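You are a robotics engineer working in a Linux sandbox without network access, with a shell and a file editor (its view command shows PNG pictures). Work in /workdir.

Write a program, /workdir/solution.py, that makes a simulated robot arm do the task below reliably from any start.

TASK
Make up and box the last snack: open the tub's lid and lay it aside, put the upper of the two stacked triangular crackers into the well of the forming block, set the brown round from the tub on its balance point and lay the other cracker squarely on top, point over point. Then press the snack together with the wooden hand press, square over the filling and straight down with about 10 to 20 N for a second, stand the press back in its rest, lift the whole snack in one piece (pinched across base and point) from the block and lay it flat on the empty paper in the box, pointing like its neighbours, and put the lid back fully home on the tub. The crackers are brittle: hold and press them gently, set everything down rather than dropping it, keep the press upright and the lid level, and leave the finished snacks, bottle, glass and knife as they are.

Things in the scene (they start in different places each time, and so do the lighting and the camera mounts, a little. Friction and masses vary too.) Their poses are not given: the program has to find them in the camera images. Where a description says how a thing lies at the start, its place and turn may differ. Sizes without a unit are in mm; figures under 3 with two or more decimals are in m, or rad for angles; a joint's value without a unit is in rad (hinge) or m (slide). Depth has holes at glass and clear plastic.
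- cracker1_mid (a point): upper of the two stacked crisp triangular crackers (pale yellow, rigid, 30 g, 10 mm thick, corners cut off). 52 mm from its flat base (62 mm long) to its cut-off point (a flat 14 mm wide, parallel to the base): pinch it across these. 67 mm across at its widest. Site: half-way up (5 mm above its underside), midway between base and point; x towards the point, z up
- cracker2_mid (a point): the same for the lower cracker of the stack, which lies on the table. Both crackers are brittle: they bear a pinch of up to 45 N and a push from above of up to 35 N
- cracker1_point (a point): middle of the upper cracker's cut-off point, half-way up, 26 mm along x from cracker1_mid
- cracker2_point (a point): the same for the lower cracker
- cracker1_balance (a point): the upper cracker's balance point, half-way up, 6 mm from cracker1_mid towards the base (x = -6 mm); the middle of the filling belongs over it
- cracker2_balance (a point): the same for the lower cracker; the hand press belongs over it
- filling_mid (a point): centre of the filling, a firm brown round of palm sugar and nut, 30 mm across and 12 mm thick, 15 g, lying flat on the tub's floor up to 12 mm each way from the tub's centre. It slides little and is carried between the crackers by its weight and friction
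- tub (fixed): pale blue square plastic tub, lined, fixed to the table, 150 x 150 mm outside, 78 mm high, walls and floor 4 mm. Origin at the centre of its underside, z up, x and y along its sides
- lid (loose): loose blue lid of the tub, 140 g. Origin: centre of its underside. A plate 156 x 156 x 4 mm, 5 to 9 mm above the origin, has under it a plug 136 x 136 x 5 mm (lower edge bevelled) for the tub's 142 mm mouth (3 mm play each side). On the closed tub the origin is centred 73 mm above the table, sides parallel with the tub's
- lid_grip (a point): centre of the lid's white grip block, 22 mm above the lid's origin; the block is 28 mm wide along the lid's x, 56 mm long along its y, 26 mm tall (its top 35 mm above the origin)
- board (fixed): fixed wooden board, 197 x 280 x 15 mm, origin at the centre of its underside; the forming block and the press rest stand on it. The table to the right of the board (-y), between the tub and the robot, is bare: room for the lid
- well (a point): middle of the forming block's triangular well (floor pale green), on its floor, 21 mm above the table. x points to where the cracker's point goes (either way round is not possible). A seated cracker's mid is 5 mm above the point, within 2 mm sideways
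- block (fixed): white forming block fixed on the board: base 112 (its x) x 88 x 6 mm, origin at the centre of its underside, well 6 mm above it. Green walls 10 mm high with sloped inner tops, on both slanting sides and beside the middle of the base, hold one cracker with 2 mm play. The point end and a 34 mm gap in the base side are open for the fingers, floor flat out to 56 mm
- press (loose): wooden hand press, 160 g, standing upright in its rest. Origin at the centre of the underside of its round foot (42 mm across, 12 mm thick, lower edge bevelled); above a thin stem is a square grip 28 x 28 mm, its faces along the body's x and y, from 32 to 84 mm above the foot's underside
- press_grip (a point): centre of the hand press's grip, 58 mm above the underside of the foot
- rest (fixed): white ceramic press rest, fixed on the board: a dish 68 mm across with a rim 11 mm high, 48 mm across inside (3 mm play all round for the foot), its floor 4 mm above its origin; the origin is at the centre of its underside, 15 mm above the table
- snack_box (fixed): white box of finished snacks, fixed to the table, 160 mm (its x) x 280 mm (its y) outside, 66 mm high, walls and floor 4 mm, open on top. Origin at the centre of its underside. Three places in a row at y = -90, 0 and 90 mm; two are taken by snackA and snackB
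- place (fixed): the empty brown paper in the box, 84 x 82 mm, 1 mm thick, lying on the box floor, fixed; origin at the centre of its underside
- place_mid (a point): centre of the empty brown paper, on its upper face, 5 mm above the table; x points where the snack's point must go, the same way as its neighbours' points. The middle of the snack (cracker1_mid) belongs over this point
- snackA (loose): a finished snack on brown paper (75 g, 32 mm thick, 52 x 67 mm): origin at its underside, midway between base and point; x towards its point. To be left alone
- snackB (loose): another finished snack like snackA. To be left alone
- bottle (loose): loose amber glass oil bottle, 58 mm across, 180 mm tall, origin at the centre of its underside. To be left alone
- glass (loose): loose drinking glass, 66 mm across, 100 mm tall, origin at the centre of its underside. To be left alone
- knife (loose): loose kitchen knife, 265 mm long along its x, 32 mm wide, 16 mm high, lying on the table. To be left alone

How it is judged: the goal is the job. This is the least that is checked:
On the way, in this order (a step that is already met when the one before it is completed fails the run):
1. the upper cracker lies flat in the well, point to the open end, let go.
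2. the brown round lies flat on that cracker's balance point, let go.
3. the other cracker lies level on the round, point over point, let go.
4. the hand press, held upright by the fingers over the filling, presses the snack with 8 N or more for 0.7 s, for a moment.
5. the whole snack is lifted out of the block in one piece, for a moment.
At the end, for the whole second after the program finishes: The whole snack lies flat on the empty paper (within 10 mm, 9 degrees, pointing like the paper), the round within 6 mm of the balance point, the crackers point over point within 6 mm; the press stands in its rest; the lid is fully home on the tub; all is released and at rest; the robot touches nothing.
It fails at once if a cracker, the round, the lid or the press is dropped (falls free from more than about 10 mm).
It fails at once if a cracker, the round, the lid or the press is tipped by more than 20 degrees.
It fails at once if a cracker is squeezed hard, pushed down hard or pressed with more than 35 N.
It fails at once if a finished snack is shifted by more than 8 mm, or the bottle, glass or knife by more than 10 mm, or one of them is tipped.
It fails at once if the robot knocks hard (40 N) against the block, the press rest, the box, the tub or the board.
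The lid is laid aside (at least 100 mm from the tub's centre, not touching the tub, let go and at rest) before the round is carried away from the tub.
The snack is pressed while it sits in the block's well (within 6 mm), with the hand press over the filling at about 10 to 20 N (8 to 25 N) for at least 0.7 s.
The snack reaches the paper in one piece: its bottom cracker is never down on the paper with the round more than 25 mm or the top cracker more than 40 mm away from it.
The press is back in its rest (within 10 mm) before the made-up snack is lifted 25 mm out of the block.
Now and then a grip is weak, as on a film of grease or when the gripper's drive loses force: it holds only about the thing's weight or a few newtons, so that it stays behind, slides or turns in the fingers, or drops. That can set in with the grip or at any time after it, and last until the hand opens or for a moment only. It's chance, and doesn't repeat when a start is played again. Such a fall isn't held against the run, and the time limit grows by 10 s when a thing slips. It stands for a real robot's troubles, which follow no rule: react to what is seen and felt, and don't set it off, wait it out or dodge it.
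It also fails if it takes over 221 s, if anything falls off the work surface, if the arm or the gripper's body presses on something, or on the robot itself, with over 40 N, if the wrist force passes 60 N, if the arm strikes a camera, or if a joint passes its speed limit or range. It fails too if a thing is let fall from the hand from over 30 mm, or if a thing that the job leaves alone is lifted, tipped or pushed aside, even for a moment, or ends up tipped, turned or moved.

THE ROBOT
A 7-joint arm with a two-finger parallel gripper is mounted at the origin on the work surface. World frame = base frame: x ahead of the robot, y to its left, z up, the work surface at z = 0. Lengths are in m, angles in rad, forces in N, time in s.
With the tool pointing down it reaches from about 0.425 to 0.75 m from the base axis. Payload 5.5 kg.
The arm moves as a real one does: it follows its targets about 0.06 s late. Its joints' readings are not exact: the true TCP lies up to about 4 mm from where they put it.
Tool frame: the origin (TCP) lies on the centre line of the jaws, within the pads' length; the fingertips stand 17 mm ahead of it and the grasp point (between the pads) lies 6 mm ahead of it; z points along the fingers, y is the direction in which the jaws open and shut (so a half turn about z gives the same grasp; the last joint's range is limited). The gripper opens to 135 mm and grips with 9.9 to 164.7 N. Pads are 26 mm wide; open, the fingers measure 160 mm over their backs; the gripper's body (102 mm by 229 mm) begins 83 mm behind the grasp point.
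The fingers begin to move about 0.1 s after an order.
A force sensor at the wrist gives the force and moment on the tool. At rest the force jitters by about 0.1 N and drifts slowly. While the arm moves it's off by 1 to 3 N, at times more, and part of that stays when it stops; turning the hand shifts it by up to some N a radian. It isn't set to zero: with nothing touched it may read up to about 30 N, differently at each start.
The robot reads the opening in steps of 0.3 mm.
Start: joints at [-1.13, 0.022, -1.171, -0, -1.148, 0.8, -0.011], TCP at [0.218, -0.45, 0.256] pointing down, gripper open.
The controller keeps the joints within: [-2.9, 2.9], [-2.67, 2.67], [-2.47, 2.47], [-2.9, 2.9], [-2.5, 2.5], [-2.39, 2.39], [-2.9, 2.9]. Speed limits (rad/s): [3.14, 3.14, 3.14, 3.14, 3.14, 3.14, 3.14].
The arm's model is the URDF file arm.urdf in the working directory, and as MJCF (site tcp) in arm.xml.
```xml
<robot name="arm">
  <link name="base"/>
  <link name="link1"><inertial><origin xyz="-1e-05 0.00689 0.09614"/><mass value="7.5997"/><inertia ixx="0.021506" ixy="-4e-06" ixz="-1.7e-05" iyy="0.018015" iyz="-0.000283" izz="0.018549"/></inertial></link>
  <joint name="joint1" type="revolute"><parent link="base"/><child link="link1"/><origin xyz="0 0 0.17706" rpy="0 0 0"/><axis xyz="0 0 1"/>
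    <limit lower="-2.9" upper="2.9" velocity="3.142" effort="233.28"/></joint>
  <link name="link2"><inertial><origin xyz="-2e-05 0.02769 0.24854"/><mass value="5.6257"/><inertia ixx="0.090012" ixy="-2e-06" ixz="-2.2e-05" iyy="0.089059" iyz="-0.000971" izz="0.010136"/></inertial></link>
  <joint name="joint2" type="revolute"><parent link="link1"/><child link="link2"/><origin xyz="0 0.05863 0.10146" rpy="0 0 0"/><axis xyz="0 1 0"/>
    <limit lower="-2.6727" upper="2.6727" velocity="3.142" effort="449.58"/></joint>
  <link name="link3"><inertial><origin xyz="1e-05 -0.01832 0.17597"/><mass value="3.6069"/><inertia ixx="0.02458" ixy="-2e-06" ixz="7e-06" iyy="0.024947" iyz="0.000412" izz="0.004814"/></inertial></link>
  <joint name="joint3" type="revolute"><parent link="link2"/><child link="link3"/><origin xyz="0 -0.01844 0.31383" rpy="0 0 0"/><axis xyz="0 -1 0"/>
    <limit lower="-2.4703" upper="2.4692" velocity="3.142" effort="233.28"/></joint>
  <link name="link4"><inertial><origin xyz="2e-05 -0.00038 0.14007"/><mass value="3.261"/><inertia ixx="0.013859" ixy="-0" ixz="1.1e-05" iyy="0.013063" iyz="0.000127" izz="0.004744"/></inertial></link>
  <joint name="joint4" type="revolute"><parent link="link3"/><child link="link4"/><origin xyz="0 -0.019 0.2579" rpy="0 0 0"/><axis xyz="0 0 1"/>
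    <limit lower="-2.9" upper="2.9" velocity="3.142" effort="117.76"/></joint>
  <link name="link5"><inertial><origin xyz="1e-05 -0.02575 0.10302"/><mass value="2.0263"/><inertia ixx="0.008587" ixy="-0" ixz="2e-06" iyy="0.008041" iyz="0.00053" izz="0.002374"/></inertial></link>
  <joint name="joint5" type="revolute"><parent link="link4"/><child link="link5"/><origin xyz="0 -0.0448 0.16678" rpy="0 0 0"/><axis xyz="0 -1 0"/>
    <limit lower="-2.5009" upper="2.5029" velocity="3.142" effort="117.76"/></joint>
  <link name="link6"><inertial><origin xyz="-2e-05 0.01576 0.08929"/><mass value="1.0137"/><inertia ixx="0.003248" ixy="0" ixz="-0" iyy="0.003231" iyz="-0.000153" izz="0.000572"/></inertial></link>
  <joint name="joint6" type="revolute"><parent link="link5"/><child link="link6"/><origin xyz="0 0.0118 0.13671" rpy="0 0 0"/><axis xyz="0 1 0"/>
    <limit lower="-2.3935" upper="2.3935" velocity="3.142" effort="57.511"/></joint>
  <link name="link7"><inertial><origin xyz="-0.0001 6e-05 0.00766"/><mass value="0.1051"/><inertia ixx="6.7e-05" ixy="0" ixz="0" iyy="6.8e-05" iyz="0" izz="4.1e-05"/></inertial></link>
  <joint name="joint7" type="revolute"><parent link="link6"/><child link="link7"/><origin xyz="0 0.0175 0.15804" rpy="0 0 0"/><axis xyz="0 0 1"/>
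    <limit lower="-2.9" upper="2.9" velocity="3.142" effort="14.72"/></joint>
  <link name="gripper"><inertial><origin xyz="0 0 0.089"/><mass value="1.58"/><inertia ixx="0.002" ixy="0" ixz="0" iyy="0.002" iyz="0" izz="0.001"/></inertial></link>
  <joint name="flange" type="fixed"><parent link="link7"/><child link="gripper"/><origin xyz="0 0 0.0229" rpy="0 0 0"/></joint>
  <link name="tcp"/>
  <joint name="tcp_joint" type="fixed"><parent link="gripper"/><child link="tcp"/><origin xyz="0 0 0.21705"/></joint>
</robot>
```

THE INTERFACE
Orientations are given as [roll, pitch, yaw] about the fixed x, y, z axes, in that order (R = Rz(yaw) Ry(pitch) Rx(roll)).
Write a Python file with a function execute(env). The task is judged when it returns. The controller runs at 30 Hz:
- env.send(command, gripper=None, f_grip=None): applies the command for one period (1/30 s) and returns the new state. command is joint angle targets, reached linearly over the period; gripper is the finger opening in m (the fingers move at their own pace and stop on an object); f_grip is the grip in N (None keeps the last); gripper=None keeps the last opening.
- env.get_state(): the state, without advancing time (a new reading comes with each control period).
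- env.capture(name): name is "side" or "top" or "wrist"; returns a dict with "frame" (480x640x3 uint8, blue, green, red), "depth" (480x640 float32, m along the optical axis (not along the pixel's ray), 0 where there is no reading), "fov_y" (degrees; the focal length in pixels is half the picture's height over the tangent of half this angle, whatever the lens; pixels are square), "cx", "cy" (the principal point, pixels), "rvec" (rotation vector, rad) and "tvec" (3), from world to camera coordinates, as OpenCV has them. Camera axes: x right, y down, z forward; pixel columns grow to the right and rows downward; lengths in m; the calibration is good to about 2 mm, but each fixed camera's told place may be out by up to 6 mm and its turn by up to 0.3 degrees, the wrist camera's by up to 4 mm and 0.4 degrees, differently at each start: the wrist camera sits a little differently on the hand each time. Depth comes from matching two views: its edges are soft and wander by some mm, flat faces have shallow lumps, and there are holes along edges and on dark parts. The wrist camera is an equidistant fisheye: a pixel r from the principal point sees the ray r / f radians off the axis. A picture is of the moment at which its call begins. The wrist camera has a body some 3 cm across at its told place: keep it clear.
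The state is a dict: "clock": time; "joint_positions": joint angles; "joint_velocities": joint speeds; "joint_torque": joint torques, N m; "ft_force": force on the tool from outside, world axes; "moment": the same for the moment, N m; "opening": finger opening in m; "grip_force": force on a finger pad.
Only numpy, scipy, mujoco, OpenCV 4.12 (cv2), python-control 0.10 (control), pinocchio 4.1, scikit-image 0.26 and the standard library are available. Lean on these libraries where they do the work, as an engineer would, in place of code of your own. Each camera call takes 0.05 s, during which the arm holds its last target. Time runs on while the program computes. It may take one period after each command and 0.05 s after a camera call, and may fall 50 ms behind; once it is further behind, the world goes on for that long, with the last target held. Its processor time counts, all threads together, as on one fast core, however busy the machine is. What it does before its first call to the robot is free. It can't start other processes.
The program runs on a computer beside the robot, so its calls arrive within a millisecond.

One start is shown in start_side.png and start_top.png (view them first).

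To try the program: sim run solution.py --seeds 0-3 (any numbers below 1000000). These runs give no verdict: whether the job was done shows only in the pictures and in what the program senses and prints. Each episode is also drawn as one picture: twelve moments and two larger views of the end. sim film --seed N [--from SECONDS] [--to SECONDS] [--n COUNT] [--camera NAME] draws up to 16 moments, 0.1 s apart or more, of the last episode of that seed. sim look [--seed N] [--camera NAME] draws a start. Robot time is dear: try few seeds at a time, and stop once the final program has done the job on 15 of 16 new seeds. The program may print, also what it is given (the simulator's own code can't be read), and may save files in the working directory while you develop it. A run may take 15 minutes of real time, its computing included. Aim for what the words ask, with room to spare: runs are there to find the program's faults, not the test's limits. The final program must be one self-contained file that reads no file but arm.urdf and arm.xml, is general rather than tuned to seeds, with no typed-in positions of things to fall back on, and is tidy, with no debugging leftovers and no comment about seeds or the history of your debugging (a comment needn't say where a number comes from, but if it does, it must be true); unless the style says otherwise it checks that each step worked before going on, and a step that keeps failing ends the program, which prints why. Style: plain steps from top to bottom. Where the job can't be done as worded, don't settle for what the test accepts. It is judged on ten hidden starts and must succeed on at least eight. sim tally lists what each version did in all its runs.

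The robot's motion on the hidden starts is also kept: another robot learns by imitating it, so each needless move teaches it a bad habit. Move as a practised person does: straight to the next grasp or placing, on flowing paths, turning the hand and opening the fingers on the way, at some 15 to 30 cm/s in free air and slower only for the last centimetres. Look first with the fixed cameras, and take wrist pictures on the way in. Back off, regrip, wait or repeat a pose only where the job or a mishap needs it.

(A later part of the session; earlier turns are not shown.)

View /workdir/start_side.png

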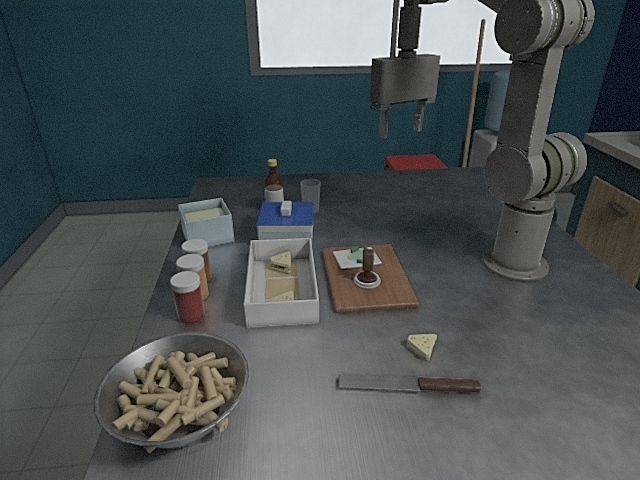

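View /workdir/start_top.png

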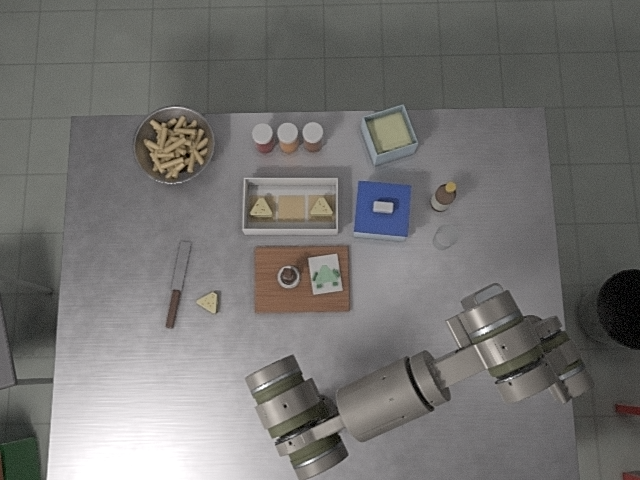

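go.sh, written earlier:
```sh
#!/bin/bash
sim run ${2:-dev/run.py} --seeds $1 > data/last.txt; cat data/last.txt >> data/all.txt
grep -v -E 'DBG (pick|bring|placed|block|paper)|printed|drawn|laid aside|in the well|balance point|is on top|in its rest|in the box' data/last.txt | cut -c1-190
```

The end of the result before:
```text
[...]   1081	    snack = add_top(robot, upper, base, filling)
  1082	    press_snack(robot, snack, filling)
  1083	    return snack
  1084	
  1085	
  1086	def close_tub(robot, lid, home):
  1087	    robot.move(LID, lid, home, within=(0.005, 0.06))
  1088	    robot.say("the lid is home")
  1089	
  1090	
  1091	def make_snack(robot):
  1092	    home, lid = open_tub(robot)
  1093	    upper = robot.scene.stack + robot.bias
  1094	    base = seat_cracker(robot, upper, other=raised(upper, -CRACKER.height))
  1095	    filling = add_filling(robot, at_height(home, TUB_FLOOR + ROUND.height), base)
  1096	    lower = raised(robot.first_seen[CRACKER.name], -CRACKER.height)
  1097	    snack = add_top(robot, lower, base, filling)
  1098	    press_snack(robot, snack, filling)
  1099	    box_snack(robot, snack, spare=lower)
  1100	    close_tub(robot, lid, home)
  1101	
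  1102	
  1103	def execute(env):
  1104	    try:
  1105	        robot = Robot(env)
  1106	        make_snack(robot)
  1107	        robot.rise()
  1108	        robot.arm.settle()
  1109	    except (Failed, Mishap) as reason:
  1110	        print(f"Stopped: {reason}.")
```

```bash
cd /workdir && sed -n 1,420p solution.py
```

```bash
cd /workdir && sed -n 420,800p solution.py
```

```bash
cd /workdir && sed -n 800,1130p solution.py; cat dev/go.sh dev/run.py
```

```text
"""Make up the last snack, press it and lay it in the box.

A pose is an array [x, y, z, yaw]. For the hand it is the point between the fingertips, with the
tool pointing down; for a thing it is the middle of its top face. Units are m, rad, N and s.
The job itself is make_snack(), at the end of the file.
"""
from collections import deque
from dataclasses import dataclass, replace
from functools import cached_property
from types import SimpleNamespace
from typing import Callable

import cv2
import mujoco
import numpy as np
from scipy.optimize import least_squares

cv2.setNumThreads(1)

PERIOD = 1 / 30
FINGERTIP = 0.017            # ahead of the TCP
BODY_RISE = 0.094            # of the gripper's body above the fingertips
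CAMERA_RISE = 0.175          # of the wrist camera's underside above the fingertips
FREE_SPEED, NEAR_SPEED, LOOK_SPEED, LAST_SPEED, TOUCH_SPEED = 0.26, 0.16, 0.10, 0.045, 0.006
TURN_SPEED = 1.5
TRIES = 4

LID_TOP, BLOCK_TOP, PRESS_TOP, PAPER_TOP = 0.082, 0.021, 0.103, 0.005    # above the table
TUB_TOP, TUB_FLOOR, BOX_TOP = 0.078, 0.004, 0.066
BALANCE = np.array([-0.006, 0.0])                                        # in a cracker's frame


class Failed(Exception):
    """The job cannot go on."""


class Mishap(Exception):
    """A step went wrong and is worth another try."""


# ---------------------------------------------------------------------------------- geometry

def wrap(angle, period=2 * np.pi):
    return (angle + period / 2) % period - period / 2


def turned(xy, yaw):
    c, s = np.cos(yaw), np.sin(yaw)
    return np.asarray(xy) @ np.array([[c, s], [-s, c]])


def on(pose, xy):
    """World position of points given in the frame of a pose."""
    return pose[:2] + turned(xy, pose[3])


def at_height(pose, z):
    return np.array([pose[0], pose[1], z, pose[3]])


def raised(pose, dz):
    return at_height(pose, pose[2] + dz)


def apart(a, b):
    return np.linalg.norm(a[:2] - b[:2])


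def with_z(xy, z):
    return np.concatenate([xy, np.broadcast_to(z, xy.shape[:-1])[..., None]], axis=-1)


def grid(low, high, step):
    """Points [row, column, xy] with x along the columns."""
    return np.dstack(np.meshgrid(np.arange(low[0], high[0] + step / 2, step),
                                 np.arange(low[1], high[1] + step / 2, step)))


def rectangle(length, width):
    return np.array([[1, 1], [-1, 1], [-1, -1], [1, -1]]) * [length / 2, width / 2]


def circle(diameter):
    angles = np.linspace(0, 2 * np.pi, 24, endpoint=False)
    return np.c_[np.cos(angles), np.sin(angles)] * diameter / 2


def edge_points(polygons, spacing):
    """Points along anticlockwise polygons, and the outward normals there."""
    points, normals = [], []
    for corners in polygons:
        for a, b in zip(corners, np.roll(corners, -1, axis=0)):
            length = np.linalg.norm(b - a)
            count = max(1, int(length / spacing))
            points += [a + (b - a) * (i + 1) / (count + 1) for i in range(count)]
            normals += [turned(b - a, -np.pi / 2) / length] * count
    return np.array(points), np.array(normals)


TRIANGLE = np.array([[26, -7], [26, 7], [-21.7, 33.5], [-26, 31], [-26, -31], [-21.7, -33.5]]) / 1e3
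TRIANGLE_MID = 0.0046       # ahead of the point that is equally far from the three long sides
BLOCK = rectangle(0.112, 0.088)
PAPER = rectangle(0.084, 0.082)
PLACES = np.array([[0, -0.09], [0, 0], [0, 0.09]])


@dataclass(frozen=True)
class Thing:
    """Something the robot moves: how it looks from above and how it is held."""
    name: str
    face: np.ndarray         # outline of the top face
    colour: Callable         # test on a Sample
    height: float            # from the underside to the top face
    symmetry: float          # turn after which it is the same again (0: any)
    width: float             # between the pads, along its x
    gap: float               # opening for going round it
    grip: float
    tips: float              # height of the fingertips above the top face when held
    slack: float             # how far it can slide down before it leaves the fingers
    radius: float            # of the room it takes
    knob: float = 0.0        # height of a grip standing on the top face

    @property
    def summit(self):
        """Height of its highest point above the fingertips when held."""
        return self.knob - self.tips


CRACKER = Thing("cracker", TRIANGLE, lambda s: (s.yellow > 0.115) & (abs(s.red - 0.05) < 0.13),
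                height=0.010, symmetry=2 * np.pi, width=0.052, gap=0.066, grip=18,
                tips=-0.008, slack=0.008, radius=0.042)
SNACK = replace(CRACKER, name="snack", height=0.032, grip=26, tips=-0.0302)
ROUND = Thing("round", circle(0.030), lambda s: s.red > 0.09,
              height=0.012, symmetry=0, width=0.030, gap=0.048, grip=14,
              tips=-0.010, slack=0.010, radius=0.015)
PRESS = Thing("press", rectangle(0.028, 0.028), lambda s: s.red > 0.09,
              height=0.084, symmetry=np.pi / 2, width=0.028, gap=0.054, grip=60,
              tips=-0.036, slack=0.036, radius=0.021)
LID = Thing("lid", rectangle(0.156, 0.156), lambda s: s.yellow < -0.3,
            height=0.009, symmetry=np.pi, width=0.028, gap=0.050, grip=45,
            tips=0.003, slack=0.023, radius=0.078, knob=0.026)


# ------------------------------------------------------------------------------------ pictures

class View:
    """A colour and depth picture that is read at points of the world."""

    def __init__(self, shot, fisheye=False, shift=0.0, is_hand=None):
        self.frame, self.fisheye, self.is_hand = shot["frame"], fisheye, is_hand
        self.depth = cv2.medianBlur(shot["depth"], 3)
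        self.focal = self.frame.shape[0] / 2 / np.tan(np.radians(shot["fov_y"]) / 2)
        self.centre = shot["cx"], shot["cy"]
        self.rotation = cv2.Rodrigues(np.asarray(shot["rvec"], float))[0]
        self.origin = shift - self.rotation.T @ shot["tvec"]

    def _pixels(self, points):
        x, y, z = np.moveaxis(((points - self.origin) @ self.rotation.T).astype(np.float32), -1, 0)
        off_axis = np.hypot(x, y) + 1e-9
        scale = self.focal * (np.arctan2(off_axis, z) / off_axis if self.fisheye else 1 / z)
        return np.float32(x * scale + self.centre[0]), np.float32(y * scale + self.centre[1]), z

    @cached_property
    def opaque_depth(self):
        """The depth, with the holes that glass leaves filled out to the whole vessel."""
        glass = cv2.morphologyEx(np.uint8(self.depth == 0), cv2.MORPH_OPEN, np.ones((4, 4)))
        glass = cv2.dilate(cv2.morphologyEx(glass, cv2.MORPH_CLOSE, np.ones((15, 15))), np.ones((3, 3)))
        return np.where(glass, np.float32(0), self.depth)

    def sees_past(self, points):
        u, v, z = self._pixels(points)
        return cv2.remap(self.opaque_depth, u, v, cv2.INTER_NEAREST) > abs(z) + 0.008

    def sample(self, points, blur=0.8):
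        """What is seen towards a 2-D array of points: the surface's place, and its colour as
        logarithmic ratios, which shadows do not change."""
        u, v, z = self._pixels(points)
        depth = cv2.remap(self.depth, u, v, cv2.INTER_NEAREST)
        xyz = self.origin + (points - self.origin) * np.where(depth > 0, depth / z, np.nan)[..., None]
        colour = cv2.remap(self.frame, u, v, cv2.INTER_LINEAR, borderMode=cv2.BORDER_REPLICATE)
        blue, green, red = cv2.split(np.log(cv2.GaussianBlur(np.float32(colour), (0, 0), blur) + 4))
        return SimpleNamespace(xyz=xyz, z=xyz[..., 2], light=green, yellow=green - blue, red=red - green)


@dataclass
class Sighting:
    """A thing's top face as seen in a picture."""
    pose: np.ndarray
    slope: np.ndarray        # of its height along x and y
    view: View

    @property
    def tilt(self):
        return np.arctan(np.linalg.norm(self.slope))


def contrast(sample, axis):
    """Change of brightness and colour from one point of a sample to the next."""
    return np.linalg.norm(np.gradient([sample.light, 3 * sample.yellow, 3 * sample.red], axis=axis + 1), axis=0)


def bright_blue(sample):
    """High on the lid, and low in the tub, whose shadows are just as blue but dark."""
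    return np.exp(sample.light) * np.expm1(-sample.yellow) / 80


def wrist_mount_error(view, tips, axes, opening):
    """Shift of the wrist camera in the tool frame, from where it sees the open hand."""
    finger_front, body_front, body_edge = 0.0138, 0.035, -0.1129     # the hand's true shape

    def seen(x, y, z):
        sample = view.sample(tips + np.stack(np.broadcast_arrays(x, y, z), axis=-1) @ axes.T, blur=1.5)
        return (sample.xyz - tips) @ axes, sample

    along = np.linspace(-0.040, -0.016, 25)[:, None]
    pads = [np.nanmedian(seen(np.linspace(-0.004, 0.004, 9), side * opening / 2, along)[0][..., 1])
            for side in (-1, 1)]
    fronts = [np.nanmedian(seen(finger_front, pad + side * np.linspace(0.005, 0.009, 9), along)[0][..., 0])
              for side, pad in zip((-1, 1), pads)]
    across = np.linspace(-0.03, 0.03, 61)
    face = np.nanmedian(seen(body_front, across, np.linspace(-0.135, -0.122, 14)[:, None])[0][..., 0])
    heights = body_edge + np.arange(-0.008, 0.008, 0.0001)
    sample = seen(face, across, heights[:, None])[1]
    change = sum(np.gradient(channel.mean(axis=1)) ** 2
                 for channel in (sample.light, 3 * sample.yellow, 3 * sample.red))
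    error = np.array([finger_front - np.mean(fronts), -np.mean(pads), body_edge - heights[change.argmax()]])
    if not np.all(abs(error) < 0.007):
        raise Failed("the wrist camera does not see the hand where it should be")
    return error


def fit_edges(view, polygons, pose, reach, inside=None, side=0.0, level=0.004):
    """Move the pose until the polygons lie on edges of the picture; returns it and the share of
    the outline that was found. `inside` is a colour measure that is higher within the outline
    (None: any edge counts). `side` is the height of the walls below the outline: where they face
    the camera, the colour ends at their foot."""
    points, normals = edge_points(polygons, spacing=0.003)
    pose, share = pose.copy(), 0.0
    for span in (reach, min(reach, 0.002)):
        arms, outward = turned(points, pose[3]), turned(normals, pose[3])
        edge = pose[:2] + arms
        facing = np.sum((view.origin[:2] - edge) * outward, axis=1) > 0
        steps = np.linspace(-span, span, 2 * int(span / 0.00025) + 1)
        lines = edge[:, None] + steps[:, None] * outward[:, None]
        foot = view.sample(with_z(lines, (pose[2] - side * facing)[:, None]), blur=1.0)
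        if inside:
            strength = -np.gradient(inside(foot), steps, axis=1)
        else:
            top = view.sample(with_z(lines, pose[2]), blur=1.0)
            strength = np.sqrt(contrast(top, axis=1) * contrast(foot, axis=1)) / (steps[1] - steps[0])
        best = strength.argmax(axis=1)
        offset = steps[best]
        beside = edge[:, None] + (offset[:, None] + [-0.005, 0.003])[..., None] * outward[:, None]
        within, without = view.sample(with_z(beside, pose[2])).z.T - pose[2]
        good = ((strength.max(axis=1) > 15) & (best > 0) & (best < len(steps) - 1)
                & (abs(within) < level) & ~(without > level))
        if good.sum() < 8:
            return pose, 0.0
        size = np.linalg.norm(points, axis=1).max()
        lever = (arms[:, 0] * outward[:, 1] - arms[:, 1] * outward[:, 0]) / size
        rows = np.vstack([np.c_[outward, lever][good], 0.3 * np.eye(3)])
        wanted = np.r_[offset[good], 0, 0, 0] * 1e3
        fit = least_squares(lambda x: rows @ x - wanted, np.zeros(3), lambda x: rows.copy(),
                            loss="cauchy" if span <= 0.002 else "soft_l1", f_scale=0.5, max_nfev=15)
        pose += [fit.x[0] / 1e3, fit.x[1] / 1e3, np.median(within[good]), fit.x[2] / 1e3 / size]
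        share = np.sum(abs(fit.fun[:-3]) < max(1.0, level * 200)) / len(points)
    return pose, share


def find_all(view, thing, guess, reach, rise, same_turn=False):
    """Top faces like the thing's, within `reach` sideways and `rise` in height of the guess, the
    nearest first. With `same_turn` the guess's yaw is about right."""
    size = np.linalg.norm(thing.face, axis=1).max()
    area = cv2.contourArea(np.float32(thing.face))
    step = 0.002 if thing is LID else 0.001 if reach < 0.05 else 0.0015
    sample = view.sample(with_z(grid(guess[:2] - size - reach, guess[:2] + size + reach, step), guess[2]))
    known = np.float32(np.isfinite(sample.z))
    smooth = (cv2.GaussianBlur(np.float32(np.nan_to_num(sample.z)), (0, 0), 1.2)
              / (cv2.GaussianBlur(known, (0, 0), 1.2) + 1e-6))
    coloured = thing.colour(sample) & (known > 0) & (abs(smooth - guess[2]) < rise)
    coloured &= ~view.is_hand(sample.xyz)
    flat = np.uint8(coloured & (np.hypot(*np.gradient(smooth, step)) < 0.7))
    count, labels, stats, _ = cv2.connectedComponentsWithStats(
        cv2.morphologyEx(flat, cv2.MORPH_OPEN, np.ones((3, 3))), connectivity=4)
    found = []
    for label in range(1, count):
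        if not 0.25 < stats[label, cv2.CC_STAT_AREA] * step ** 2 / area < 2:
            continue
        face = np.uint8(labels == label)
        core = sample.xyz[cv2.erode(face, np.ones((3, 3))) > 0]
        middle = core.mean(axis=0)
        slope = np.linalg.lstsq(core[:, :2] - middle[:2], core[:, 2] - middle[2], rcond=None)[0]
        points = sample.xyz[coloured & (cv2.dilate(face, np.ones((7, 7))) > 0)]
        points = points[abs(points[:, 2] - middle[2] - (points[:, :2] - middle[:2]) @ slope) < 0.002, :2]
        if len(points) < 20:
            continue
        hull = cv2.convexHull(np.float32(points * 1e3))
        if not 0.55 < cv2.contourArea(hull) / 1e6 / area < 1.5:
            continue
        pose = face_pose(view, thing, hull, np.r_[middle, guess[3]], slope, same_turn)
        rim, outward = edge_points([thing.face], spacing=0.004)
        rim = on(pose, rim + 0.007 * outward)[None]
        level = middle[2] + (rim - middle[:2]) @ slope
        beyond = view.sample(with_z(rim, level))
        pose[2] = middle[2] + (pose[:2] - middle[:2]) @ slope
        stands_out = np.mean((abs(beyond.z - level) < 0.003) & ~view.is_hand(beyond.xyz)) < 0.45
        if stands_out and pose[2] > min(thing.height, 0.012) - 0.0035:
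            found.append(Sighting(pose, slope, view))
    return sorted(found, key=lambda seen: np.linalg.norm(seen.pose[:3] - guess[:3]))


def face_pose(view, thing, hull, rough, slope, same_turn):
    """Place and turn of a top face from its convex hull (in mm), sharpened on the colour edges."""
    moments = cv2.moments(hull)
    pose = np.r_[np.array([moments["m10"], moments["m01"]]) / (moments["m00"] + 1e-9) / 1e3, rough[2:]]
    corners = hull[:, 0] / 1e3 - pose[:2]
    if thing.face is TRIANGLE:
        # The tightest triangle round the hull gives the sides, even with a corner hidden.
        # The point is the corner that is cut off shortest.
        ways = np.radians(np.arange(120)[:, None] + [0, 120, 240])
        along = np.stack([np.cos(ways), np.sin(ways)], axis=-1)
        behind = (along @ corners.T).min(axis=-1)
        tightest = behind.sum(axis=1).argmax()
        middle = 2 / 3 * behind[tightest] @ along[tightest]
        extents = (along[tightest] @ (corners - middle).T).max(axis=1)
        yaw = ways[tightest, np.argmin(abs(wrap(ways[tightest] - rough[3])) if same_turn else extents)]
        pose = np.r_[pose[:2] + middle + turned([TRIANGLE_MID, 0], yaw), pose[2], wrap(yaw)]
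        level = 0.004 + thing.radius * np.linalg.norm(slope)
        return fit_edges(view, [TRIANGLE], pose, 0.003, side=CRACKER.height, level=level)[0]
    if thing.symmetry:
        pose[3] += wrap(np.radians(cv2.minAreaRect(hull)[2]) - pose[3], np.pi / 2)
    if thing is LID:
        # The hand may hide the far part of the plate, so measure from the edges nearer the camera.
        towards = np.sign(turned(view.origin[:2] - pose[:2], -pose[3]))
        nearest = (turned(corners, -pose[3]) * towards).max(axis=0)
        pose[:2] = on(pose, towards * (nearest - LID.radius))
        pose = fit_edges(view, [LID.face], pose, 0.006, bright_blue, side=0.004)[0]
        ends = np.array([[[0.022, 0], [-0.022, 0]], [[0, 0.022], [0, -0.022]]])
        along_x, along_y = view.sample(with_z(on(pose, ends), pose[2] + LID.knob), blur=0.1).yellow.mean(axis=1)
        pose[3] += np.pi / 2 * (along_x > along_y + 0.2)
    return pose


def find(view, thing, guess, same_turn=True):
    """The thing at about the guessed pose, or None."""
    return next(iter(find_all(view, thing, guess, 0.025, max(0.02, thing.slack + 0.01), same_turn)), None)


def is_whole(view, snack):
    """Whether the lower cracker shows under the upper one, on the sides that face the camera."""
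    points, normals = edge_points([TRIANGLE], spacing=0.003)
    towards = view.origin[:2] - on(snack, points)
    facing = np.sum(towards * turned(normals, snack[3]), axis=1)
    front = facing > 0.8 * facing.max()
    step, level = 0.0005, snack[2] - SNACK.height + CRACKER.height
    lines = points[front] - np.arange(-0.002, 0.009, step)[:, None, None] * normals[front]
    seen = view.sample(with_z(on(snack, lines), level))
    ledge = step * np.sum(CRACKER.colour(seen) & (abs(seen.z - level + 0.002) < 0.007), axis=0)
    return np.mean(ledge) > 0.0015


# ------------------------------------------------------------------- the table seen from afar

def match(view, z, measure, layers, yaws, centre, half, step, allowed=None):
    """Pose at which a pattern best fits a measure (0 to 1) of the picture, on the plane at height z.
    `layers` are (polygon, value), painted one over the other."""
    radius = int(max(np.linalg.norm(polygon, axis=1).max() for polygon, _ in layers) / step) + 1
    xy = grid(centre - half - radius * step, centre + half + radius * step, step)
    image = np.float32(np.clip(np.nan_to_num(measure(view.sample(with_z(xy, z), blur=0.5))), 0, 1))
    xy = xy[radius:-radius, radius:-radius]
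    penalty = 0 if allowed is None else np.where(allowed(xy), 0, np.inf)
    found = []
    for yaw in yaws:
        pattern = np.zeros((2 * radius + 1,) * 2, np.float32)
        weight = pattern.copy()
        for polygon, value in layers:
            corners = np.int32(np.round((turned(polygon, yaw) / step + radius) * 16))
            cv2.fillConvexPoly(pattern, corners, value, shift=4)
            cv2.fillConvexPoly(weight, corners, 1.0, shift=4)
        cost = penalty + (cv2.matchTemplate(image ** 2, weight, cv2.TM_CCORR) + np.sum(pattern ** 2)
                          - 2 * cv2.matchTemplate(image, pattern, cv2.TM_CCORR)) / weight.sum()
        found.append((cost.min(), np.r_[xy.reshape(-1, 2)[cost.argmin()], z, yaw]))
    return min(found, key=lambda item: item[0])


def survey(top, side):
    """First poses of everything the job needs, from the fixed cameras."""
    def locate(name, z, measure, layers, period, centre, half, turn=0.0, fine=0.002, allowed=None):
        yaws = turn + np.arange(-period / 2, period / 2, np.radians(15))
        pose = match(top, z, measure, layers, yaws, centre, half, 0.008, allowed)[1]
        cost, pose = match(top, z, measure, layers, pose[3] + np.radians(np.arange(-10, 11, 2.5)),
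                           pose[:2], 0.01, fine)
        if cost > 0.25:
            raise Failed(f"the {name} is not to be seen")
        return pose

    def heights(pose, xy):
        return np.nanmean(top.sample(with_z(on(pose, xy), pose[2])).z)

    def wood(s):
        return (s.red - 0.05) / 0.2

    def yellow(s):
        return (s.yellow - 0.06) / 0.15 * (s.red < 0.2)

    reach = np.array([0.5, 0.0]), np.array([0.27, 0.55])
    lid = locate("lid", LID_TOP, lambda s: (-s.yellow - 0.1) / 0.3,
                 [(rectangle(0.18, 0.18), 0), (LID.face, 1), (rectangle(0.028, 0.056), 0)], np.pi, *reach)
    lid = at_height(fit_edges(top, [LID.face], lid, 0.008, lambda s: -s.yellow, level=0.04)[0], LID_TOP)

    board = locate("board", 0.015, wood, [(rectangle(0.215, 0.3), 0), (rectangle(0.197, 0.28), 0.8)],
                   np.pi, *reach, fine=0.004)
    on_board = board[:2], 0.11
    block = locate("forming block", BLOCK_TOP, lambda s: (s.red + 0.15) / 0.4,
                   [(rectangle(0.124, 0.1), 1), (BLOCK, 0.37), (TRIANGLE * 1.1, 0)], 2 * np.pi, *on_board)
    block = at_height(fit_edges(top, [BLOCK], block, 0.006, lambda s: -s.red, level=0.04)[0], BLOCK_TOP)
    _, rest = match(top, 0.026, wood, [(circle(0.082), 1), (circle(0.068), 0), (circle(0.046), 0.8)],
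                    [0.0], *on_board, 0.002, lambda xy: np.linalg.norm(xy - block[:2], axis=-1) > 0.07)

    box = locate("box", PAPER_TOP, yellow,
```

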